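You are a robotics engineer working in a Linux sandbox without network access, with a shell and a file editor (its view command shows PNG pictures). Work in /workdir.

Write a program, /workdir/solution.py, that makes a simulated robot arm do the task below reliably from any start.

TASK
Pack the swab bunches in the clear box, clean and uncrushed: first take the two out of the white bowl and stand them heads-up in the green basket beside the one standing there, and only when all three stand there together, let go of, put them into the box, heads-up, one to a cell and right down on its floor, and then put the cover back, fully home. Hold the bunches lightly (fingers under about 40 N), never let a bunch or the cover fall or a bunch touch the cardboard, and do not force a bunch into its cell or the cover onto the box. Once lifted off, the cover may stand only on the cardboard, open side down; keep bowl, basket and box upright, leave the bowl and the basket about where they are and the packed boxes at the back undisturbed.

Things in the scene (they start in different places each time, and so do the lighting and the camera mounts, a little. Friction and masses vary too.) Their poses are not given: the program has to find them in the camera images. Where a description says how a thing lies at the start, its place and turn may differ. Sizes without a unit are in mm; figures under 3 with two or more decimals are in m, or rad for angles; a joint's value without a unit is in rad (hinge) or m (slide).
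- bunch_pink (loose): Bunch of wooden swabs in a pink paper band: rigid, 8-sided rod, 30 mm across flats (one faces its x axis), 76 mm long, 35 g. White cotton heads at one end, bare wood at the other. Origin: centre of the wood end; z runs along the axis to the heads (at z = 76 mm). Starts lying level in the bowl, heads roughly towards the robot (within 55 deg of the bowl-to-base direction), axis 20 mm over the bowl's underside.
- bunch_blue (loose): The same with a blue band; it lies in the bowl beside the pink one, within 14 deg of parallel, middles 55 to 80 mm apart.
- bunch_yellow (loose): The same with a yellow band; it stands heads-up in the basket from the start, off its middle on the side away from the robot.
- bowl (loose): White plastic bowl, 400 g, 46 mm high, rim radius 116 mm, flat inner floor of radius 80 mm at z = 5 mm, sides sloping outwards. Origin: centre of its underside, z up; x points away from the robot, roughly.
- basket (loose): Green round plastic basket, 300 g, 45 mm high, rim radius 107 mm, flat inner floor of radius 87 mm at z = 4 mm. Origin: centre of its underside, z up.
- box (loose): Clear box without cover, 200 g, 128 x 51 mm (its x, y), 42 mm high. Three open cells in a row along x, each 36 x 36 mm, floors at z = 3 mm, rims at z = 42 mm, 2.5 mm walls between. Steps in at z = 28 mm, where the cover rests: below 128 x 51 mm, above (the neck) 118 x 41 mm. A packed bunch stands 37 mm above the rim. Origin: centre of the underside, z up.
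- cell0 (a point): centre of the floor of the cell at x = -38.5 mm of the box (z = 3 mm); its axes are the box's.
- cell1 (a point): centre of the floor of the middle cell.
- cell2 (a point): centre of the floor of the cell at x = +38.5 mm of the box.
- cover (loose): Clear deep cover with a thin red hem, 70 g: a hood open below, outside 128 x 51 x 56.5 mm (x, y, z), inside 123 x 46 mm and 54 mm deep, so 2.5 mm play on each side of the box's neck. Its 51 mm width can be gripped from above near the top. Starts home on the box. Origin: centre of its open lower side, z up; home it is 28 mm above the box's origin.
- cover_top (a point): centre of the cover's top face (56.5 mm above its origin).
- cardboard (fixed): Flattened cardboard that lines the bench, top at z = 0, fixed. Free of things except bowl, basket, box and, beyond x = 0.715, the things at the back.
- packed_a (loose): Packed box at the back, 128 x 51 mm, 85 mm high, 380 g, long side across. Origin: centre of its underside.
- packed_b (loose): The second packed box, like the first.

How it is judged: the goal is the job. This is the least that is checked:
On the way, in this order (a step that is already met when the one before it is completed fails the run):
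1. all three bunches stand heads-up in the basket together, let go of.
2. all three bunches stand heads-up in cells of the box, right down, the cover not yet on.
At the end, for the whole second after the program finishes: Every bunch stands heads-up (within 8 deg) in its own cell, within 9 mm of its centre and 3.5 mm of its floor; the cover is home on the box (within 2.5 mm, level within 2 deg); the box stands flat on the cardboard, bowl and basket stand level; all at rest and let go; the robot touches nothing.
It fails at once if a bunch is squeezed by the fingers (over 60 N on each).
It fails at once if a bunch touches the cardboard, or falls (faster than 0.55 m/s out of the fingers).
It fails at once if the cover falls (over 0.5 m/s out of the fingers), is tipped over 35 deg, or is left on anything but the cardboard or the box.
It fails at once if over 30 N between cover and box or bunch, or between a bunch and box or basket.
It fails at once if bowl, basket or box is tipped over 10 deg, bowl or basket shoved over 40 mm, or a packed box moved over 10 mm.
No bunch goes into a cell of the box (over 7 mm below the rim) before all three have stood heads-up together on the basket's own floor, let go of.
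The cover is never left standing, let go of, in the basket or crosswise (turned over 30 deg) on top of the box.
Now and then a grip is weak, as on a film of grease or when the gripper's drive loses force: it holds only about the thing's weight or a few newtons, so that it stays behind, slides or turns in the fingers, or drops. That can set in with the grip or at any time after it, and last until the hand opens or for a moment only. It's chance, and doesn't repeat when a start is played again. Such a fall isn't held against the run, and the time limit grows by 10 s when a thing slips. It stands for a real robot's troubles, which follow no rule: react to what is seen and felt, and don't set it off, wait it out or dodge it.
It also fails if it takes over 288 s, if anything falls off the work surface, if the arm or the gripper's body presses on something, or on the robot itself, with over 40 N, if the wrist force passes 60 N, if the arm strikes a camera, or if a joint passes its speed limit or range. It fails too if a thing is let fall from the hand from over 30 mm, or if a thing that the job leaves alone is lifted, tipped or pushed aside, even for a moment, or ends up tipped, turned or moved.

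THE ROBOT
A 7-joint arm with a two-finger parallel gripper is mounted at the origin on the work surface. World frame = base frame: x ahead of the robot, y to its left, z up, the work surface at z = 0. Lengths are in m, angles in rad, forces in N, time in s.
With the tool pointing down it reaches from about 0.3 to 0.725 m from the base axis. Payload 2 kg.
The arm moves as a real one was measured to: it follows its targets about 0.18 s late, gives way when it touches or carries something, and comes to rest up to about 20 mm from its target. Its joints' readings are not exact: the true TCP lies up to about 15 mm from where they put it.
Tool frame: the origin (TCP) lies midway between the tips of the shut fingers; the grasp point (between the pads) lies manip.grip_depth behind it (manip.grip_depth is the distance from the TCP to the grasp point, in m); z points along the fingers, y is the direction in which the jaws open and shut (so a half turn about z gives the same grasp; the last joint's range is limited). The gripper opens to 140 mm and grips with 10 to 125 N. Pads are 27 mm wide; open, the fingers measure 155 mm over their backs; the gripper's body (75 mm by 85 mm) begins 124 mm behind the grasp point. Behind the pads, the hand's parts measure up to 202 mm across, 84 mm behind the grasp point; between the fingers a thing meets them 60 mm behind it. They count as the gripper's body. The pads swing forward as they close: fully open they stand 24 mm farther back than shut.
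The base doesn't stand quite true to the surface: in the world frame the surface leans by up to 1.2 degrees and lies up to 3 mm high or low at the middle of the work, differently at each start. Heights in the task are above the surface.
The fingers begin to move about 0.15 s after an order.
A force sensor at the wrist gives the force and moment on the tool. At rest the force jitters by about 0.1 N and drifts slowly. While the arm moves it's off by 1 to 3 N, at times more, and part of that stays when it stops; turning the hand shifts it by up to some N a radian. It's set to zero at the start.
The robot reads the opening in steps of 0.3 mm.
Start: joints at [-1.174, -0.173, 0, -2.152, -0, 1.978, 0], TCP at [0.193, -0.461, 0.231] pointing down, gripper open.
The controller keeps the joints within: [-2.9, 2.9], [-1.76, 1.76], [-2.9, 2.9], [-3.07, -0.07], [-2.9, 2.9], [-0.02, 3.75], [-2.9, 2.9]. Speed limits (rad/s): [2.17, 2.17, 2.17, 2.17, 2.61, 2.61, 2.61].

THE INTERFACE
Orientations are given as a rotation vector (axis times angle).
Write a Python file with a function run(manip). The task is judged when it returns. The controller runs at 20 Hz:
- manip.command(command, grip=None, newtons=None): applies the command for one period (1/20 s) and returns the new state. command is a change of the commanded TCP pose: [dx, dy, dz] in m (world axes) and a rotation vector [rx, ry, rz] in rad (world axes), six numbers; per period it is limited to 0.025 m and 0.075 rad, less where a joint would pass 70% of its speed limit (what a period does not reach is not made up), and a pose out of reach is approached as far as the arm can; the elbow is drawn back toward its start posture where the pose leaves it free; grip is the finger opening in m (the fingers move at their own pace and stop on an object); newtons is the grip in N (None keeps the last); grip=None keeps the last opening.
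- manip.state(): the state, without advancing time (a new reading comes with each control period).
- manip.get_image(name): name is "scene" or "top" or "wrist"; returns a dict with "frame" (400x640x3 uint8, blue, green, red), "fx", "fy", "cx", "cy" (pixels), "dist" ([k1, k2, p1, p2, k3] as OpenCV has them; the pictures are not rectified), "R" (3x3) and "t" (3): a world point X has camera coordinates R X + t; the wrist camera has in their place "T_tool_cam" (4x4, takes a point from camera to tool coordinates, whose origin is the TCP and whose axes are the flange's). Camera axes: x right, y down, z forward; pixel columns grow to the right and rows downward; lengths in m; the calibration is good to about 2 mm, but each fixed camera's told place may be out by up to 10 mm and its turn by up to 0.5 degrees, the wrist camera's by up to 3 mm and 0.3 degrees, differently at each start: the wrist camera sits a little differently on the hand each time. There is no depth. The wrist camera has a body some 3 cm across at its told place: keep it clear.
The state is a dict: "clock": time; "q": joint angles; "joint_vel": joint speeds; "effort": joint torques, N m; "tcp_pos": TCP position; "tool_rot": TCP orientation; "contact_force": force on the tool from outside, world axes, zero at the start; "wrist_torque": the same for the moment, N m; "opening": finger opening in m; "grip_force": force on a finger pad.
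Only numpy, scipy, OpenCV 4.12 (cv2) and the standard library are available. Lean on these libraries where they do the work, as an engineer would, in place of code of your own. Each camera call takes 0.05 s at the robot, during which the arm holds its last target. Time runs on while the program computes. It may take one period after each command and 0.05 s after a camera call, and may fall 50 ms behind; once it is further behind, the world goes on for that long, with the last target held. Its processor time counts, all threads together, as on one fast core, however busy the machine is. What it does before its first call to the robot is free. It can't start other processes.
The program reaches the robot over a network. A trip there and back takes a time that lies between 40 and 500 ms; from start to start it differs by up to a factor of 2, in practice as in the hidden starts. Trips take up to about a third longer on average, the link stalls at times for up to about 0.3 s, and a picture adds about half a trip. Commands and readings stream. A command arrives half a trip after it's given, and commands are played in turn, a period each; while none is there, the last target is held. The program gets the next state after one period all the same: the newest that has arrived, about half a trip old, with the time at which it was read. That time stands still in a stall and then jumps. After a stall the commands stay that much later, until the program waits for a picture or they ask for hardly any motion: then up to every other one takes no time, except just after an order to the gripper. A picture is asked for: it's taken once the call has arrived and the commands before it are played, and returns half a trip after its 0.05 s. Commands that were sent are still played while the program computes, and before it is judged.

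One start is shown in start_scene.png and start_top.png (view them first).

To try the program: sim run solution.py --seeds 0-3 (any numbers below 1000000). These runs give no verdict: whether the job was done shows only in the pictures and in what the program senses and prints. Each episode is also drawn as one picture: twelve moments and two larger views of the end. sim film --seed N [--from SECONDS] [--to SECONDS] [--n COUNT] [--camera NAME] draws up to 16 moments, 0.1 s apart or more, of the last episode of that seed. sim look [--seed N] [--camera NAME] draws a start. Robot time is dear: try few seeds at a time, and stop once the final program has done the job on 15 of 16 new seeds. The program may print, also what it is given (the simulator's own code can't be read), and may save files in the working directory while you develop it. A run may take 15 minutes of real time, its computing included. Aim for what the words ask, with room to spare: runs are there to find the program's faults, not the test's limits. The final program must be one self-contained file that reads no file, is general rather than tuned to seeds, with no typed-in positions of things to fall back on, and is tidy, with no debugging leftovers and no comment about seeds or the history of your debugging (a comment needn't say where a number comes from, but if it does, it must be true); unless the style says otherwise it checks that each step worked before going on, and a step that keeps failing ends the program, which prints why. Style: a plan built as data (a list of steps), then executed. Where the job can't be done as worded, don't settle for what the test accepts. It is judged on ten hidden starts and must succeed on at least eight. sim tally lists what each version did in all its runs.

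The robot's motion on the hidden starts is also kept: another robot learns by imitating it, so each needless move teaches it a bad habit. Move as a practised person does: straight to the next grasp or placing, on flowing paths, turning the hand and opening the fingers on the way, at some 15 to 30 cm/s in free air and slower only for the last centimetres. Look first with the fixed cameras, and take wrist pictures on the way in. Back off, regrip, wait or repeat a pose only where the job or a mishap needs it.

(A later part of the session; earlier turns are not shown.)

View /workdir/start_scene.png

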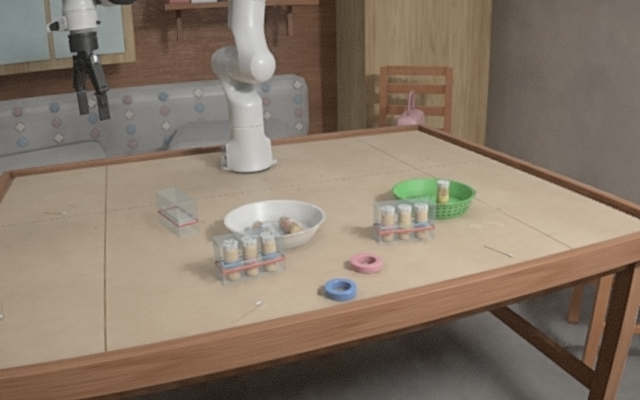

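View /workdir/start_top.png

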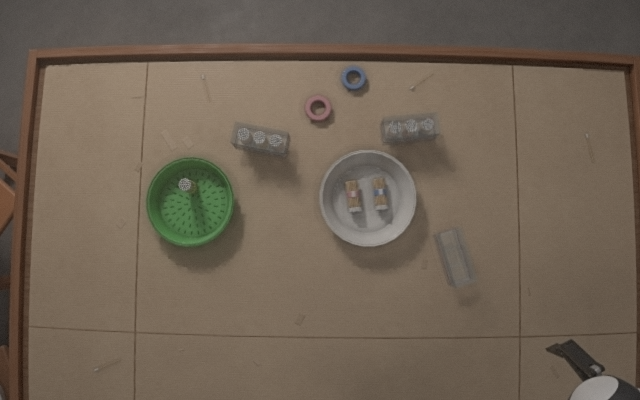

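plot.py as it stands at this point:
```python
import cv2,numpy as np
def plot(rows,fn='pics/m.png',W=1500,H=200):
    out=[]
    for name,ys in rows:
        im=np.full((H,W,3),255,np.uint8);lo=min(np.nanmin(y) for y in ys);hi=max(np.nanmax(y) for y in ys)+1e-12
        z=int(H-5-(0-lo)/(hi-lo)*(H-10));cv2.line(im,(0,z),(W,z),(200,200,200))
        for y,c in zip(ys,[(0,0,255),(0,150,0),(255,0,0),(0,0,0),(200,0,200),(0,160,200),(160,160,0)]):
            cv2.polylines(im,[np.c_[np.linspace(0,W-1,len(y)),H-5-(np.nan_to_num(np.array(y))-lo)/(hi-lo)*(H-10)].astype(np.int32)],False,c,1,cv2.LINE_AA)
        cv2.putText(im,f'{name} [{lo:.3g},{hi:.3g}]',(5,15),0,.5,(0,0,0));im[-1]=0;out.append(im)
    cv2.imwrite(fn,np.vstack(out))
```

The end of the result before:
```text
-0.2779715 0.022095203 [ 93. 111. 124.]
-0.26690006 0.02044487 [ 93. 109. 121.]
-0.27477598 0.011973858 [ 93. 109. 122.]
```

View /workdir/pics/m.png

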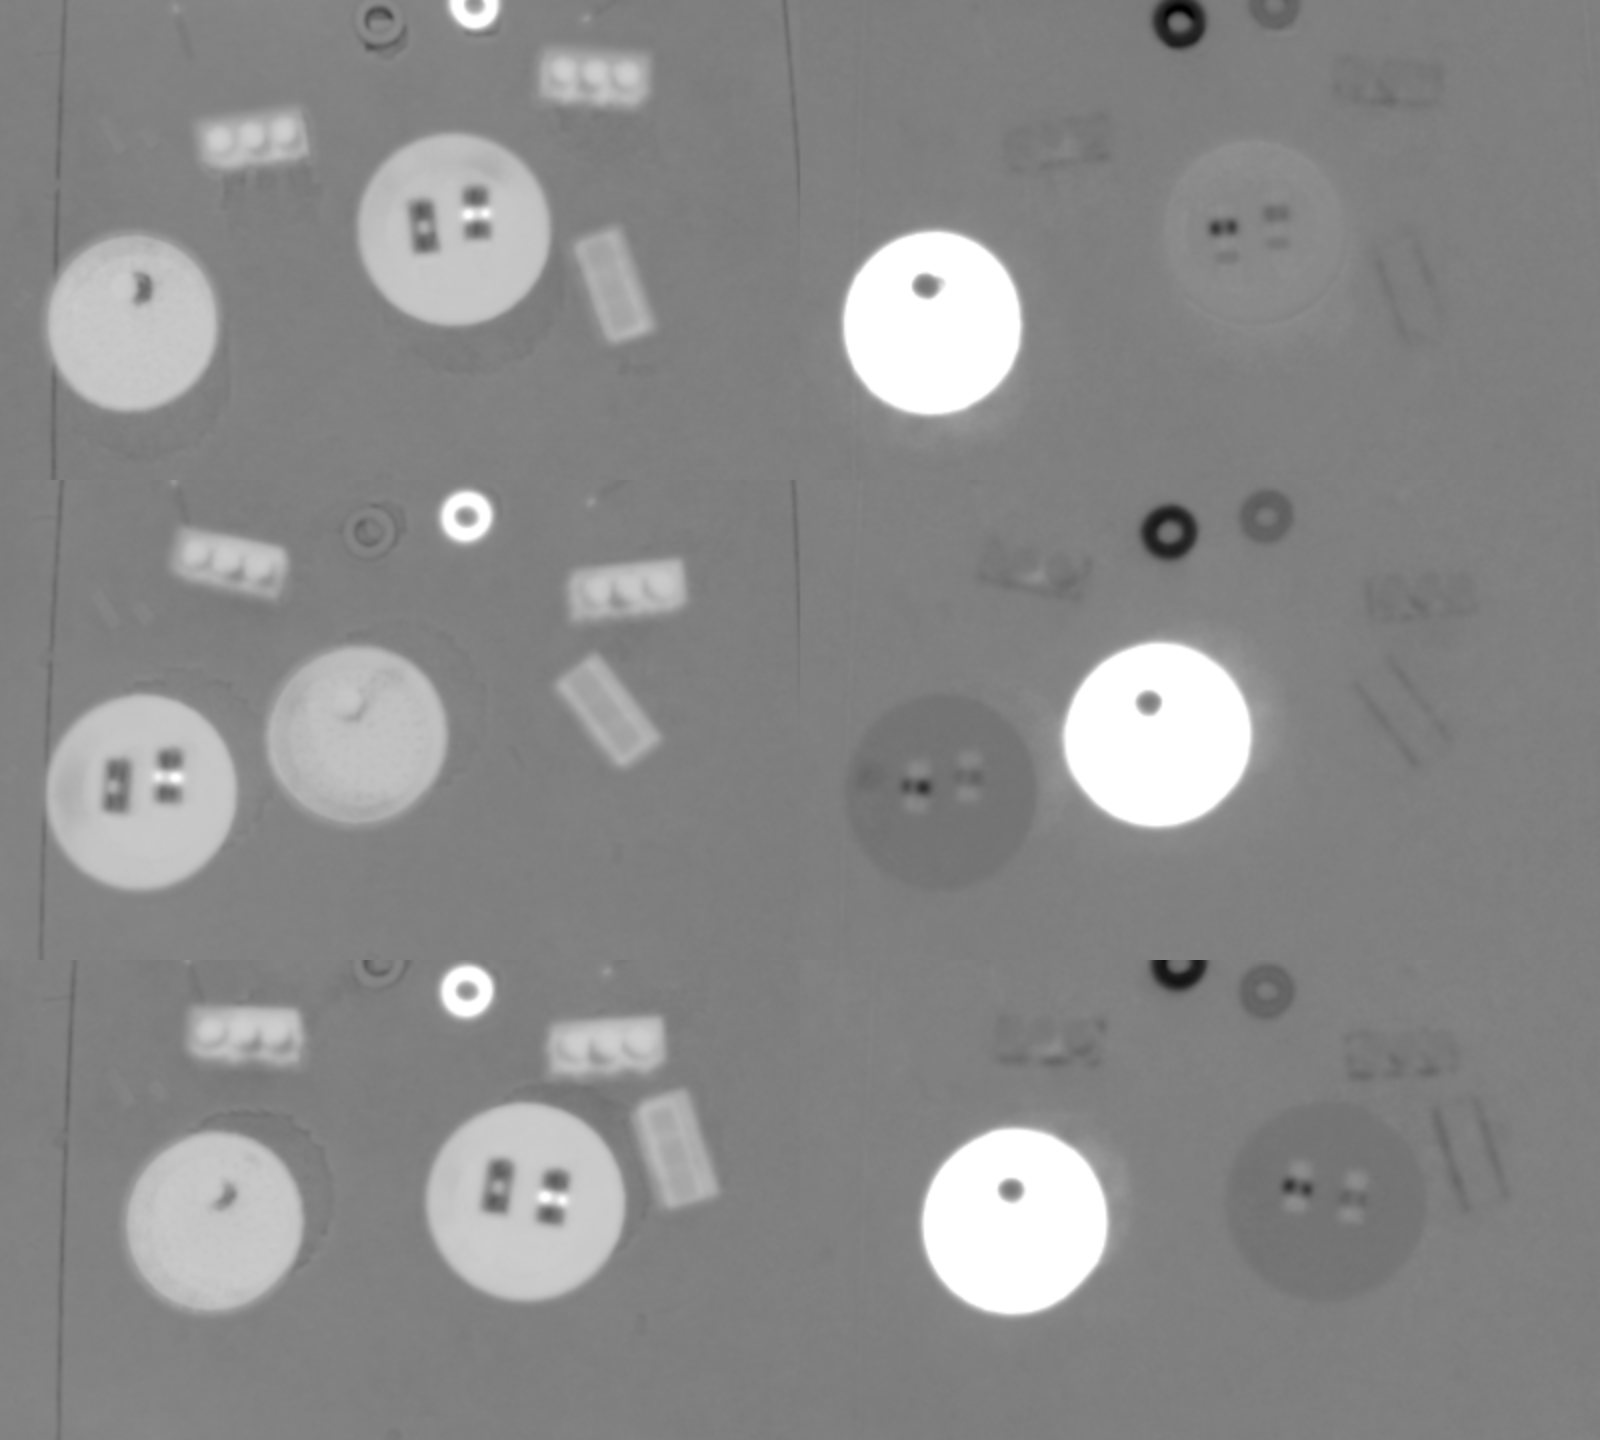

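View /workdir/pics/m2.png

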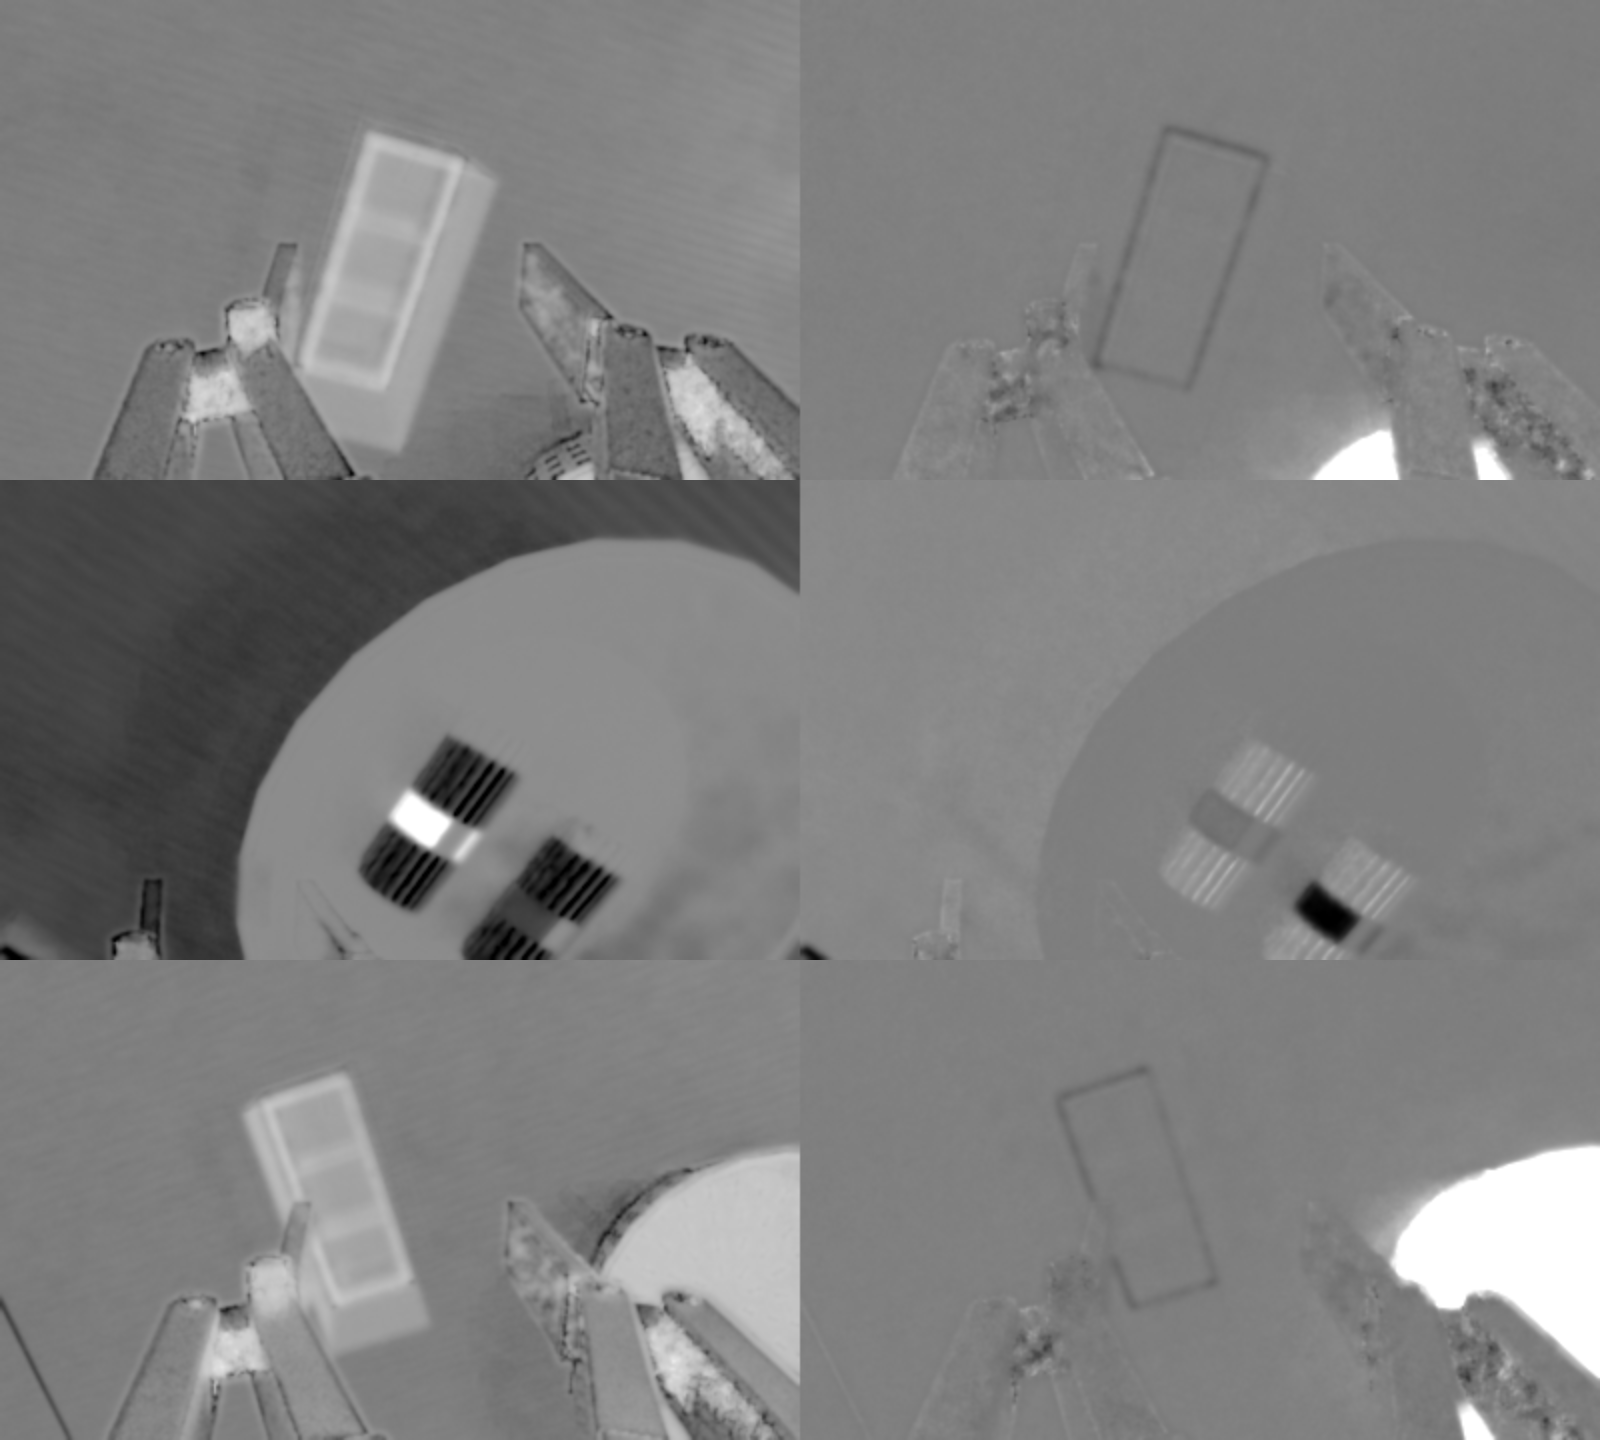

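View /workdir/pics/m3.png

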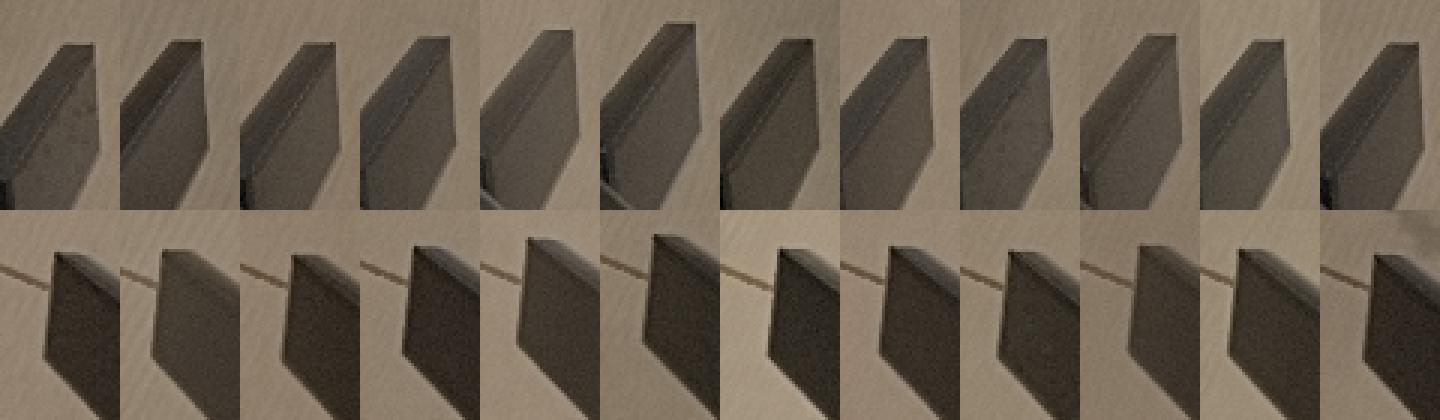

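```bash
cd /workdir; mkdir -p src; cat > src/a_head.py <<'E'
"""Pack three swab bunches into the clear box and put its cover back.

The top camera finds the things; the wrist camera measures each one again on the way in.
The job is a list of steps (make_plan) that is executed one by one and is built anew from
what the cameras show whenever a step reports a mishap.
"""
from collections import Counter, deque, namedtuple

import cv2
import numpy as np
from scipy.optimize import least_squares
from scipy.spatial.transform import Rotation

cv2.setNumThreads(1)

UP = np.array([0.0, 0.0, 1.0])


class Mishap(Exception):
    """A step did not do what it should; the plan is built anew."""


class GiveUp(Exception):
    """The job cannot go on."""


# ---------------------------------------------------------------- poses (4 x 4 matrices)

def pose(position=(0, 0, 0), rotvec=(0, 0, 0)):
    T = np.eye(4)
    T[:3, :3] = cv2.Rodrigues(np.array(rotvec, float))[0]
    T[:3, 3] = position
    return T


def upright(position, yaw):
    return pose(position, (0, 0, yaw))


def inverse(T):
    return np.linalg.inv(T)


def apply(T, points):
    return np.asarray(points) @ T[:3, :3].T + T[:3, 3]


def twist(A, B):
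    """Shift and rotation vector, in world axes, that take pose A to pose B."""
    turn = Rotation.from_matrix(B[:3, :3] @ A[:3, :3].T).as_rotvec()
    return np.concatenate([B[:3, 3] - A[:3, 3], turn])


def moved(T, step):
    """Pose T after a shift and a turn about its own origin, both in world axes."""
    out = pose(T[:3, 3] + step[:3], step[3:])
    out[:3, :3] = out[:3, :3] @ T[:3, :3]
    return out


def shifted(T, shift):
    out = T.copy()
    out[:3, 3] += shift
    return out


def at_height(T, z):
    return shifted(T, (z - T[2, 3]) * UP)


def heading(vector):
    return np.arctan2(vector[1], vector[0])


def level(yaw):
    return np.array([np.cos(yaw), np.sin(yaw), 0.0])


def wrap(angle, period=2 * np.pi):
    return (angle + period / 2) % period - period / 2


def norm(vector):
    return float(np.linalg.norm(vector))


def apart(A, B):
    """Horizontal distance between two poses."""
    return norm(A[:2, 3] - B[:2, 3])


E
cat > src/b_arm.py <<'E'
# ---------------------------------------------------------------- the arm

PERIOD = 0.05
# Modified Denavit-Hartenberg table (a, d, alpha).
LINKS = [(0, 0.333, 0), (0, 0, -np.pi / 2), (0, 0.316, np.pi / 2), (0.0825, 0, np.pi / 2),
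         (-0.0825, 0.384, -np.pi / 2), (0, 0, np.pi / 2), (0.088, 0, np.pi / 2)]
FLANGE, TCP = 0.107, 0.35087                    # along the last joint's axis
Q_MIN = np.array([-2.9, -1.76, -2.9, -3.07, -2.9, -0.02, -2.9])
Q_MAX = np.array([2.9, 1.76, 2.9, -0.47, 2.9, 3.75, 2.9])      # joint 4: the elbow straight
Q_STEP = 0.5 * PERIOD * np.array([2.17, 2.17, 2.17, 2.17, 2.61, 2.61, 2.61])
ELBOW_PULL = np.array([0, 0, 0.03, 0, 0.03, 0, 0])             # per period, toward zero
# How the arm was measured to follow its targets.
JOINT_STIFFNESS = np.diag([40.0, 30, 50, 25, 35, 25, 10])
JOINT_DAMPING = np.diag([4.0, 6, 5, 5, 3, 2, 1])
FLANGE_STIFFNESS = np.array([400.0, 400, 400, 15, 15, 15])
FLANGE_DAMPING = np.array([37.0, 37, 37, 2, 2, 2])
FRICTION = np.array([0.7, 0.75, 0.7, 0.72, 0.82, 0.72, 0.31])

CRUISE, NEAR, CREEP = 0.28, 0.12, 0.035         # m/s
TURN_RATE = 1.15                                # rad/s
LEVER = np.array([1, 1, 1, 0.1, 0.1, 0.1])      # weighs a turn against a shift

# One stroke of a path. It begins when the stroke before it has `blend` metres left to go.
Stroke = namedtuple("Stroke", "pose speed blend", defaults=(CRUISE, 0.0))

_LINK_POSES = [pose(rotvec=(alpha, 0, 0)) @ pose((a, 0, d)) for a, d, alpha in LINKS]


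def kinematics(q, reach=TCP):
    """Pose and Jacobian of the point `reach` along the last joint's axis."""
    T, frames = np.eye(4), np.empty((7, 4, 4))
    for i, (c, s) in enumerate(zip(np.cos(q), np.sin(q))):
        T = T @ _LINK_POSES[i] @ [[c, -s, 0, 0], [s, c, 0, 0], [0, 0, 1, 0], [0, 0, 0, 1]]
        frames[i] = T
    T = shifted(T, reach * T[:3, 2])
    axes = frames[:, :3, 2]
    return T, np.vstack([np.cross(axes, T[:3, 3] - frames[:, :3, 3]).T, axes.T])


def joints_for(q, target, periods=1.0):
    """The joints that the controller picks for a target near q."""
    drift = -periods * ELBOW_PULL * q
    for _ in range(2):
        T, J = kinematics(q)
        error = twist(T, target) - J @ drift
        q = q + drift + J.T @ np.linalg.solve(J @ J.T + 1e-5 * np.eye(6), error)
        drift = np.zeros(7)
    return q


class Path:
    """Strokes with smooth speed ramps, overlapping in time so that corners are rounded."""

    def __init__(self, start, strokes):
        self.start, self.parts, self.duration = start, [], 0.0
        for stroke in strokes:
            step = twist(start, stroke.pose)
            length, angle = norm(step[:3]), norm(step[3:])
            cruise = max(length / stroke.speed, angle / TURN_RATE, 0.1)
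            ramp = min(cruise, 0.15 + 1.6 * max(length, 0.25 * angle) / cruise)
            begin = self.duration
            if self.parts and stroke.blend:
                last, last_begin, last_cruise, last_ramp = self.parts[-1]
                times = np.linspace(0, last_cruise + last_ramp, 40)
                done = [self.progress(t, last_cruise, last_ramp) for t in times]
                share = 1 - stroke.blend / max(norm(last[:3]), 1e-6)
                begin = last_begin + np.interp(share, done, times)
            self.parts.append((step, begin, cruise, ramp))
            self.duration = max(self.duration, begin + cruise + ramp)
            start = stroke.pose

    @staticmethod
    def progress(t, cruise, ramp):
        def run_up(u):
            if u <= 0:
                return 0.0
            if u >= ramp:
                return u - ramp / 2
            return u / 2 - ramp / (2 * np.pi) * np.sin(np.pi * u / ramp)
        return (run_up(t) - run_up(t - cruise)) / cruise

    def __call__(self, t):
        T = self.start
        for step, begin, cruise, ramp in self.parts:
            T = moved(T, step * self.progress(t - begin, cruise, ramp))
        return T


class Arm:
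    """Streams paths to the robot, making up for its joint friction, lag and sag."""

    def __init__(self, manip):
        self.manip = manip
        self.state = manip.state()
        self.goal = self.pose                   # where the TCP is meant to be now
        self.sent = self.pose                   # the controller's commanded pose
        self.q = np.array(self.state["q"])      # joints for the trimmed goal
        self.sliding = np.zeros(7)              # the side from which friction acts, -1 .. 1
        self.speed = np.zeros(7)
        self.trim = np.zeros(6)                 # feedback correction of the goal
        self.goals = deque([self.goal], maxlen=9)
        self.trims = deque([self.trim], maxlen=6)
        self.forces = deque([self.state["contact_force"]], maxlen=8)
        self.grip = self.newtons = None
        self.watch = None                       # called after each period; may raise Mishap

    @property
    def pose(self):
        return pose(self.state["tcp_pos"], self.state["tool_rot"])

    @property
    def error(self):
        return twist(self.pose, self.goal)

    def set_fingers(self, opening, newtons=None):
        """The order goes out with the next command."""
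        self.grip, self.newtons = opening, newtons

    def tick(self, goal=None, servo=1.0):
        """One control period. `servo` (a scalar, or one per axis) scales the feedback."""
        self.goal = self.goal if goal is None else goal
        self._feed_back(servo)
        self.goals.append(self.goal)
        q = joints_for(self.q, moved(self.goal, self.trim))
        change, self.q = q - self.q, q
        self.sliding = np.clip(self.sliding + np.clip(change / 0.001, -0.6, 0.6), -1, 1)
        self.speed += 0.6 * (change / PERIOD - self.speed)
        J = kinematics(q, FLANGE)[1]
        stiffness = JOINT_STIFFNESS + J.T * FLANGE_STIFFNESS @ J
        damping = JOINT_DAMPING + J.T * FLANGE_DAMPING @ J
        torque = 0.9 * FRICTION * self.sliding + 0.6 * damping @ self.speed
        step = twist(self.sent, kinematics(q + np.linalg.solve(stiffness, torque))[0])
        step /= max(1.0, norm(step[:3]) / 0.024, norm(step[3:]) / 0.074)
        self.sent = moved(self.sent, step)
        self.state = self.manip.command(step, grip=self.grip, newtons=self.newtons)
        self.grip = self.newtons = None
        self.forces.append(self.state["contact_force"])
        if self.watch:
            self.watch()

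    def _feed_back(self, servo):
        """While the goal moves slowly, trim away the error off its recent track."""
        goals = list(self.goals)
        pace = norm(twist(goals[0], goals[-1]) * LEVER) / (PERIOD * len(goals))
        if pace < 0.09:
            now = self.pose
            near = min(goals[:-2] or goals, key=lambda T: norm(T[:3, 3] - now[:3, 3]))
            error = twist(now, near)
            track = goals[-1][:3, 3] - goals[0][:3, 3]
            if norm(track) > 0.003:
                error[:3] -= track * (error[:3] @ track) / (track @ track)
            on_its_way = self.trims[-1] - self.trims[0]
            self.trim = self.trim + 0.25 * servo * (error - on_its_way)
            self.trim = np.clip(self.trim, -0.03, 0.03)
        self.trims.append(self.trim)

    def follow(self, strokes, until=None, servo=1.0):
        """Run along the strokes. True if `until` ended the move early."""
        path, t, rate = Path(self.goal, strokes), 0.0, 1.0
        while t < path.duration:
            ahead = joints_for(self.q, moved(path(t + PERIOD), self.trim))
            rate = min(1.0, rate + 0.1, 1 / max(np.abs((ahead - self.q) / Q_STEP).max(), 1e-3))
            if rate < 0.1 or (ahead < Q_MIN).any() or (ahead > Q_MAX).any():
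                raise Mishap("the path leaves the arm's reach")
            t += rate * PERIOD
            self.tick(path(t), servo)
            if until and until():
                return True
        return False

    def wait(self, seconds, until=None, servo=0.0):
        for _ in range(round(seconds / PERIOD)):
            if until and until():
                return True
            self.tick(servo=servo)
        return bool(until and until())

    def settle(self, tolerance, seconds=1.5):
        """Let the feedback bring the TCP over its goal."""
        def there():
            return norm(self.error * [1, 1, 0.3, 0.03, 0.03, 0.07]) < tolerance
        return self.wait(seconds, there, servo=1.0)

    def stay(self):
        """Take the place where the arm has been stopped as the goal."""
        self.goal = self.pose
        self.goals.extend([self.goal] * self.goals.maxlen)


E
cat > offsim.py <<'E'
import numpy as np,sys
exec(open('src/a_head.py').read()+open('src/b_arm.py').read())
from plot import plot
M=np.diag([1.44,2.3,1.3,1.1,.12,.1,.05]);M[0,2]=M[2,0]=1.1;M[1,3]=M[3,1]=-1.15
class Fake:
    def __init__(s,lag,fs):
        s.q=np.array([-1.174,-.173,0,-2.152,0,1.978,0]);s.qc=s.q.copy();s.v=np.zeros(7);s.t=0;s.P=kinematics(s.q)[0];s.lag=lag;s.f=fs*np.array([.8,.85,.8,.75,.88,.72,.32]);s.H=[s.st()]*(lag+1);s.qs=s.q.copy()
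    def st(s):
        T=kinematics(s.q)[0];return dict(q=s.q.copy(),tcp_pos=T[:3,3],tool_rot=Rotation.from_matrix(T[:3,:3]).as_rotvec(),contact_force=np.zeros(3),clock=s.t,joint_vel=s.v.copy())
    def state(s):return s.H[-1-s.lag]
    def command(s,c,grip=None,newtons=None):
        s.P=moved(s.P,c);q0=s.qc;s.qc=joints_for(s.qc,s.P);J=kinematics(s.q,FLANGE)[1]
        K=JOINT_STIFFNESS+J.T*FLANGE_STIFFNESS@J;D=JOINT_DAMPING+J.T*FLANGE_DAMPING@J;h=.005;A=M+h*D
        for k in range(10):
            qc=q0+(s.qc-q0)*(k+1)/10;b=M@s.v+h*(K@(qc-s.q)+J[2]*-1.9);v=s.v.copy()
            for it in range(6):
                for i in range(7):
                    r=b[i]-A[i]@v+A[i,i]*v[i];v[i]=np.sign(r)*max(abs(r)-h*s.f[i],0)/A[i,i]
            s.v=v;s.q=s.q+h*v
        s.t+=.05;s.H.append(s.st());return s.state()
def down(p,yaw,tilt=0):return upright(p,yaw)@pose(rotvec=(0,-tilt,0))@pose(rotvec=(np.pi,0,0))
rows=[]
for lag,fs in((2,1),(3,.8),(3,1.25)):
    m=Fake(lag,fs);a=Arm(m);L=[];a.watch=lambda:L.append(a.error);rng=np.random.default_rng(0);res=[]
    for k in range(10):
        T=down([rng.uniform(.45,.65),rng.uniform(-.3,.3),.12],rng.uniform(-.6,.6),rng.choice([0,.35]))
        a.follow([Stroke(at_height(a.goal,.17)),Stroke(at_height(T,.17),blend=.05),Stroke(T,NEAR,.06)]);a.wait(.2);e0=a.error
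        T=moved(shifted(T,[0,0,-.025]),np.r_[rng.uniform(-.004,.004,2),0,0,0,rng.uniform(-.02,.02)]);a.follow([Stroke(T,.06)]);t=m.t;e1=a.error;ok=a.settle(.0007);t=m.t-t
        n=len(L);a.follow([Stroke(shifted(T,[0,0,-.04]),CREEP)]);E=np.array(L[n:])
        res.append([norm(e0[:2])*1e3,norm(e1[:2])*1e3,t,np.linalg.norm(E[:,:2],axis=1).max()*1e3,np.degrees(abs(E[:,3:5]).max()),np.degrees(abs(E[:,5]).max())])
    print(lag,fs,np.round(np.mean(res,0),2),np.round(np.max(res,0),2),m.t)
    L=np.array(L)[:400];rows+=[('pos',np.clip(L[:,:3].T,-.006,.006)),('rot',np.clip(L[:,3:].T,-.03,.03))]
plot(rows)
E
timeout 600 python3 offsim.py
```

View /workdir/pics/m.png

```text
2 1 [1.7  1.88 0.63 1.06 0.17 0.09] [2.7  3.94 1.5  2.43 0.3  0.25] 51.54999999999921
3 0.8 [1.58 2.67 0.57 1.66 0.22 0.12] [2.91 3.33 1.5  2.51 0.39 0.22] 50.899999999999245
3 1.25 [2.91 1.99 0.83 1.44 0.26 0.13] [3.89 3.77 1.5  3.78 0.45 0.27] 53.4999999999991
```

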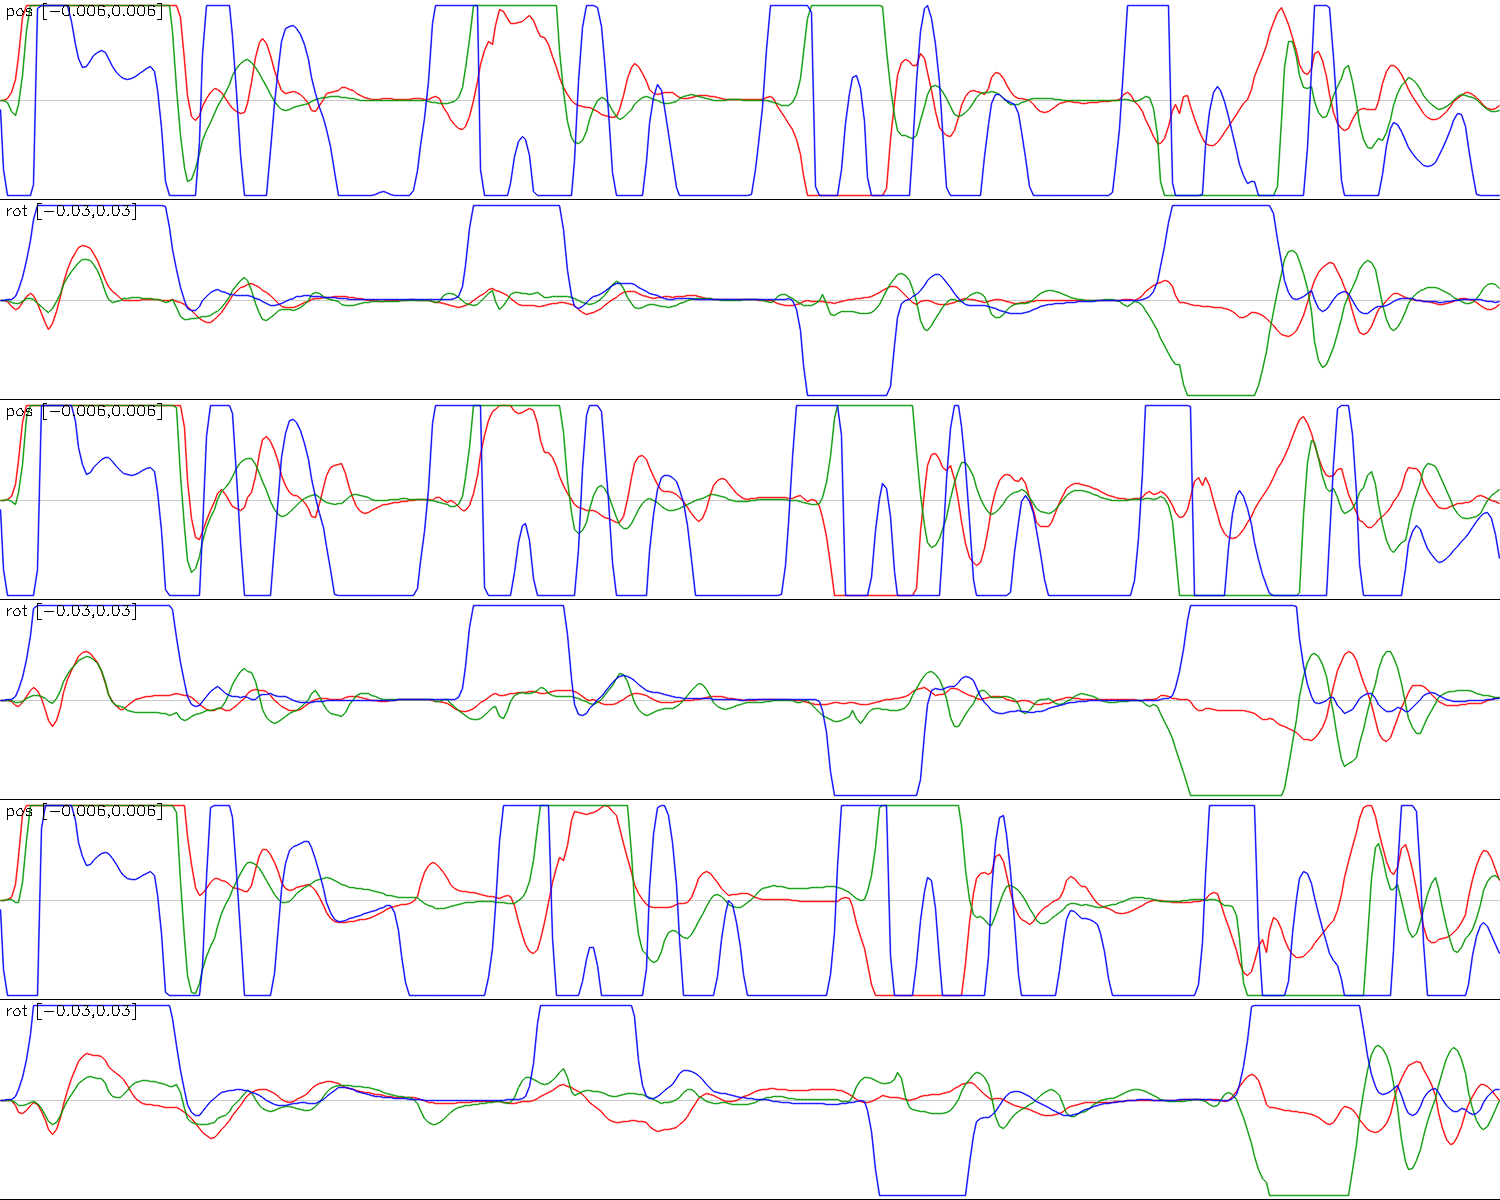

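```bash
cd /workdir; cat > off2.py <<'E'
exec(open('offsim.py').read().split('rows=[]')[0])
import pickle
log,ims=pickle.load(open('d/p2.pkl','rb'))
m=Fake(0,1);P=m.P;O=[];st={i for _,_,i in ims}
for i,(p,r,s,_) in enumerate(log[:480]):
    if i in st:
        for k in range(3):m.command(np.zeros(6))
    T=pose(p,r);O.append(m.command(twist(P,T))['tcp_pos']);P=T
O=np.array(O);R=np.array([l[2]['tcp_pos'] for l in log[:480]]);C=np.array([l[0] for l in log[:480]])
for lag in range(1,5):print(lag,np.std(O[:-lag]-R[lag:],0)*1e3)
plot([(str(j),[np.clip((O-C)[:-3,j],-.012,.012),np.clip(R[3:,j]-C[:-3,j],-.012,.012)]) for j in range(3)],H=300)
E
timeout 600 python3 off2.py
```

View /workdir/pics/m.png

```text
1 [4.60174403 9.47095609 2.32164058]
2 [2.35277781 5.02327389 1.39438622]
3 [0.73789642 0.89173661 0.82423596]
4 [2.51237371 4.04143424 1.2783257 ]
```

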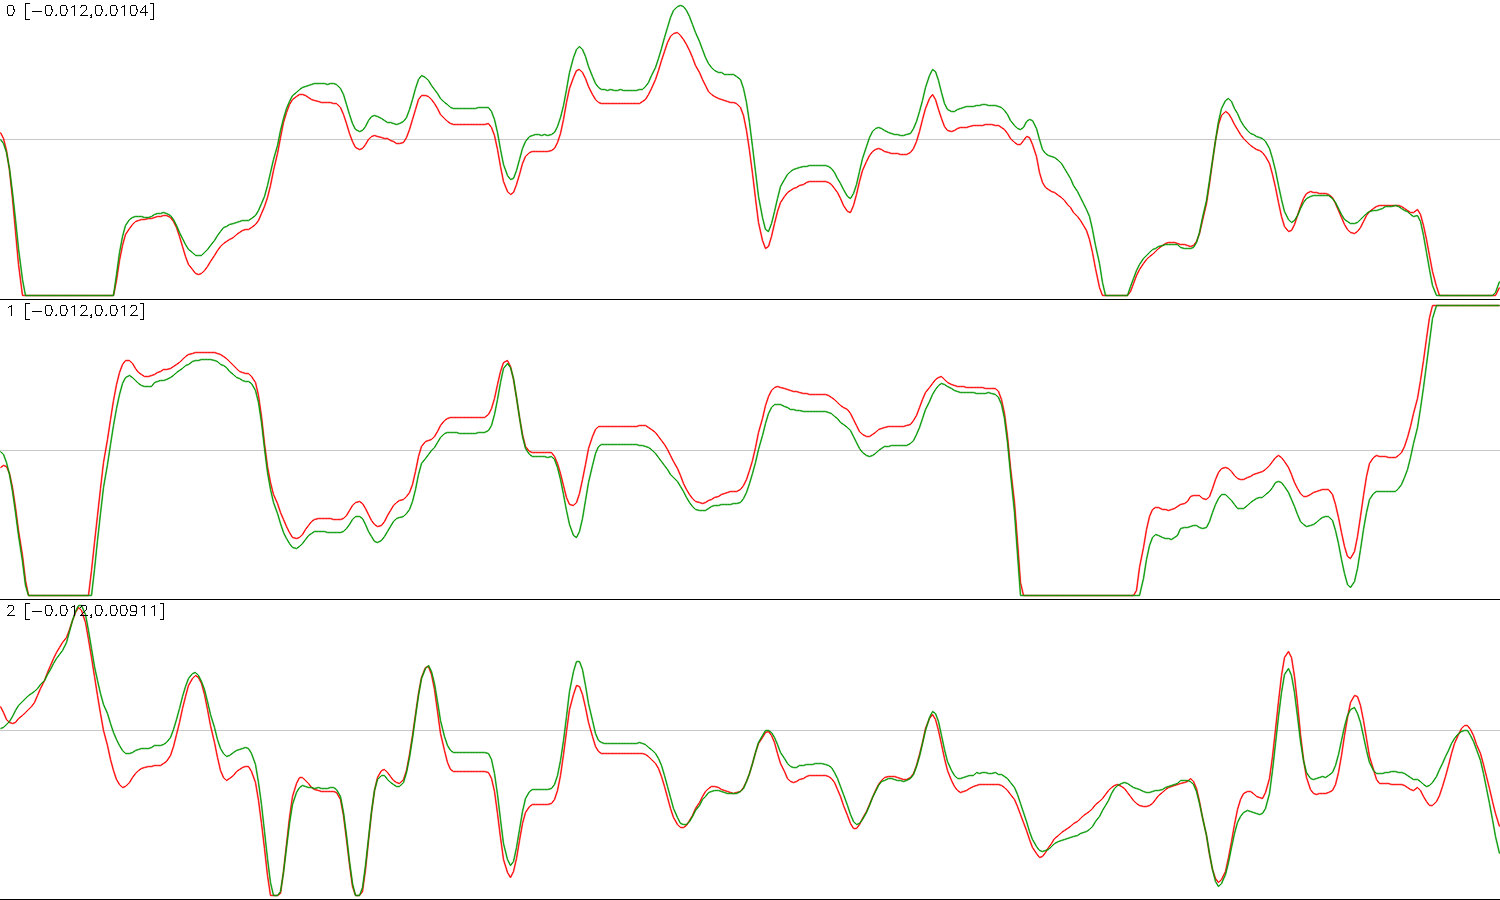

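```bash
cd /workdir; python3 - <<'E'
s=open('src/b_arm.py').read()
s=s.replace("""        self.speed += 0.6 * (change / PERIOD - self.speed)
""","""        speed_up = PP['al'] * (change / PERIOD - self.speed)
        self.speed += speed_up
""").replace("torque = 0.9 * FRICTION * self.sliding + 0.6 * damping @ self.speed","torque = PP['kf'] * FRICTION * self.sliding + PP['kd'] * damping @ self.speed + PP['km'] * M @ speed_up / PERIOD").replace("change / 0.001, -0.6, 0.6","change / PP['w'], -PP['r'], PP['r']").replace("0.25 * servo","PP['g'] * servo").replace("maxlen=6","maxlen=int(PP['n'])").replace("pace < 0.09","pace < PP['pace']").replace("goals[:-2]","goals[:-3]").replace("maxlen=9","maxlen=int(PP['h'])")
open('b_tune.py','w').write(s)
E
cat > off3.py <<'E'
import os;os.environ['OMP_NUM_THREADS']=os.environ['OPENBLAS_NUM_THREADS']='1'
exec(open('offsim.py').read().split('rows=[]')[0].replace('src/b_arm.py','b_tune.py'))
import multiprocessing as mp
PP={}
def ev(p,verb=False):
  PP.update(p);res=[];rng=np.random.default_rng(1)
  for lag,fs in((3,1),(4,.9),(4,1.15),(5,1)):
    m=Fake(lag,fs);a=Arm(m);L=[];a.watch=lambda:L.append(twist(kinematics(m.q)[0],a.goal))
    for k in range(4):
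        T=down([rng.uniform(.45,.65),rng.uniform(-.3,.3),.13],rng.uniform(-.6,.6),0 if k<3 else .35)
        a.follow([Stroke(at_height(a.goal,.17)),Stroke(at_height(T,.17),blend=.05),Stroke(T,NEAR,.06)])
        for _ in range(4):m.command(np.zeros(6))
        a.state=m.state();e0=twist(kinematics(m.q)[0],a.goal)
        T=moved(shifted(T,[0,0,-.015]),np.r_[rng.uniform(-.003,.003,2),0,0,0,rng.uniform(-.02,.02)]);n=len(L)
        a.follow([Stroke(T,CREEP),Stroke(shifted(T,[0,0,-.05]),CREEP,.004)]);E=np.array(L[n+18:])
        res.append([norm(e0[:3])*1e3,np.linalg.norm(E[:,:2],axis=1).max()*1e3,np.linalg.norm(E[:8,:2],axis=1).mean()*1e3,np.degrees(abs(E[:,3:5]).max()),np.degrees(abs(E[:,5]).max())])
  res=np.array(res)
  if verb:print(np.round(res.mean(0),2),np.round(res.max(0),2))
  return float(np.sqrt((res**2).mean(0))@[.1,1,1,.5,.7])
if __name__=='__main__':
  best=dict(al=.6,kf=.9,kd=.5,km=.3,w=.001,r=.6,g=.2,n=7,pace=.07,h=9);bs=ev(best,1);rng=np.random.default_rng(0)
  with mp.Pool(4) as P:
    for it in range(14):
        C=[{k:v*np.exp(rng.normal()*(.35 if k not in('kf','h','n') else .12)*(rng.random()<.6)) for k,v in best.items()} for _ in range(16)]
        for c in C:c['al']=min(c['al'],1)
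        S=P.map(ev,C);i=np.argmin(S)
        if S[i]<bs:bs,best=S[i],C[i]
        print(round(bs,3),{k:round(float(v),4) for k,v in best.items()},flush=True)
  ev(best,1)
E
timeout 1500 python3 off3.py
```

```text
[7.83 0.9  0.6  0.09 0.11] [10.07  2.31  2.01  0.43  0.23]
2.28 {'al': 0.4757, 'kf': 0.9, 'kd': 0.663, 'km': 0.7982, 'w': 0.0011, 'r': 0.5087, 'g': 0.2, 'n': 7.0, 'pace': 0.07, 'h': 8.9922}
1.555 {'al': 0.5964, 'kf': 0.842, 'kd': 0.4277, 'km': 0.793, 'w': 0.0011, 'r': 0.5087, 'g': 0.124, 'n': 7.0, 'pace': 0.0914, 'h': 8.9922}
1.466 {'al': 0.5964, 'kf': 0.8371, 'kd': 0.3789, 'km': 0.793, 'w': 0.0009, 'r': 0.5087, 'g': 0.1569, 'n': 6.6411, 'pace': 0.0914, 'h': 9.7443}
1.385 {'al': 0.5964, 'kf': 0.8371, 'kd': 0.3789, 'km': 0.9049, 'w': 0.0006, 'r': 0.5087, 'g': 0.1971, 'n': 6.6411, 'pace': 0.0914, 'h': 11.2369}
1.358 {'al': 0.434, 'kf': 0.8365, 'kd': 0.3789, 'km': 1.0646, 'w': 0.0006, 'r': 0.7832, 'g': 0.1971, 'n': 6.7109, 'pace': 0.1262, 'h': 12.1676}
1.358 {'al': 0.434, 'kf': 0.8365, 'kd': 0.3789, 'km': 1.0646, 'w': 0.0006, 'r': 0.7832, 'g': 0.1971, 'n': 6.7109, 'pace': 0.1262, 'h': 12.1676}
1.286 {'al': 0.4095, 'kf': 0.8365, 'kd': 0.3586, 'km': 1.1701, 'w': 0.0006, 'r': 0.4808, 'g': 0.1971, 'n': 6.0274, 'pace': 0.1262, 'h': 12.1676}
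1.286 {'al': 0.4095, 'kf': 0.8365, 'kd': 0.3586, 'km': 1.1701, 'w': 0.0006, 'r': 0.4808, 'g': 0.1971, 'n': 6.0274, 'pace': 0.1262, 'h': 12.1676}
1.286 {'al': 0.4095, 'kf': 0.8365, 'kd': 0.3586, 'km': 1.1701, 'w': 0.0006, 'r': 0.4808, 'g': 0.1971, 'n': 6.0274, 'pace': 0.1262, 'h': 12.1676}
1.286 {'al': 0.4095, 'kf': 0.8365, 'kd': 0.3586, 'km': 1.1701, 'w': 0.0006, 'r': 0.4808, 'g': 0.1971, 'n': 6.0274, 'pace': 0.1262, 'h': 12.1676}
1.286 {'al': 0.4095, 'kf': 0.8365, 'kd': 0.3586, 'km': 1.1701, 'w': 0.0006, 'r': 0.4808, 'g': 0.1971, 'n': 6.0274, 'pace': 0.1262, 'h': 12.1676}
1.286 {'al': 0.4095, 'kf': 0.8365, 'kd': 0.3586, 'km': 1.1701, 'w': 0.0006, 'r': 0.4808, 'g': 0.1971, 'n': 6.0274, 'pace': 0.1262, 'h': 12.1676}
1.286 {'al': 0.4095, 'kf': 0.8365, 'kd': 0.3586, 'km': 1.1701, 'w': 0.0006, 'r': 0.4808, 'g': 0.1971, 'n': 6.0274, 'pace': 0.1262, 'h': 12.1676}
1.102 {'al': 0.8351, 'kf': 0.9884, 'kd': 0.599, 'km': 1.1701, 'w': 0.0006, 'r': 0.4808, 'g': 0.1995, 'n': 6.0274, 'pace': 0.1262, 'h': 12.1676}
[2.07 0.37 0.22 0.04 0.08] [5.72 1.48 0.74 0.2  0.17]
```

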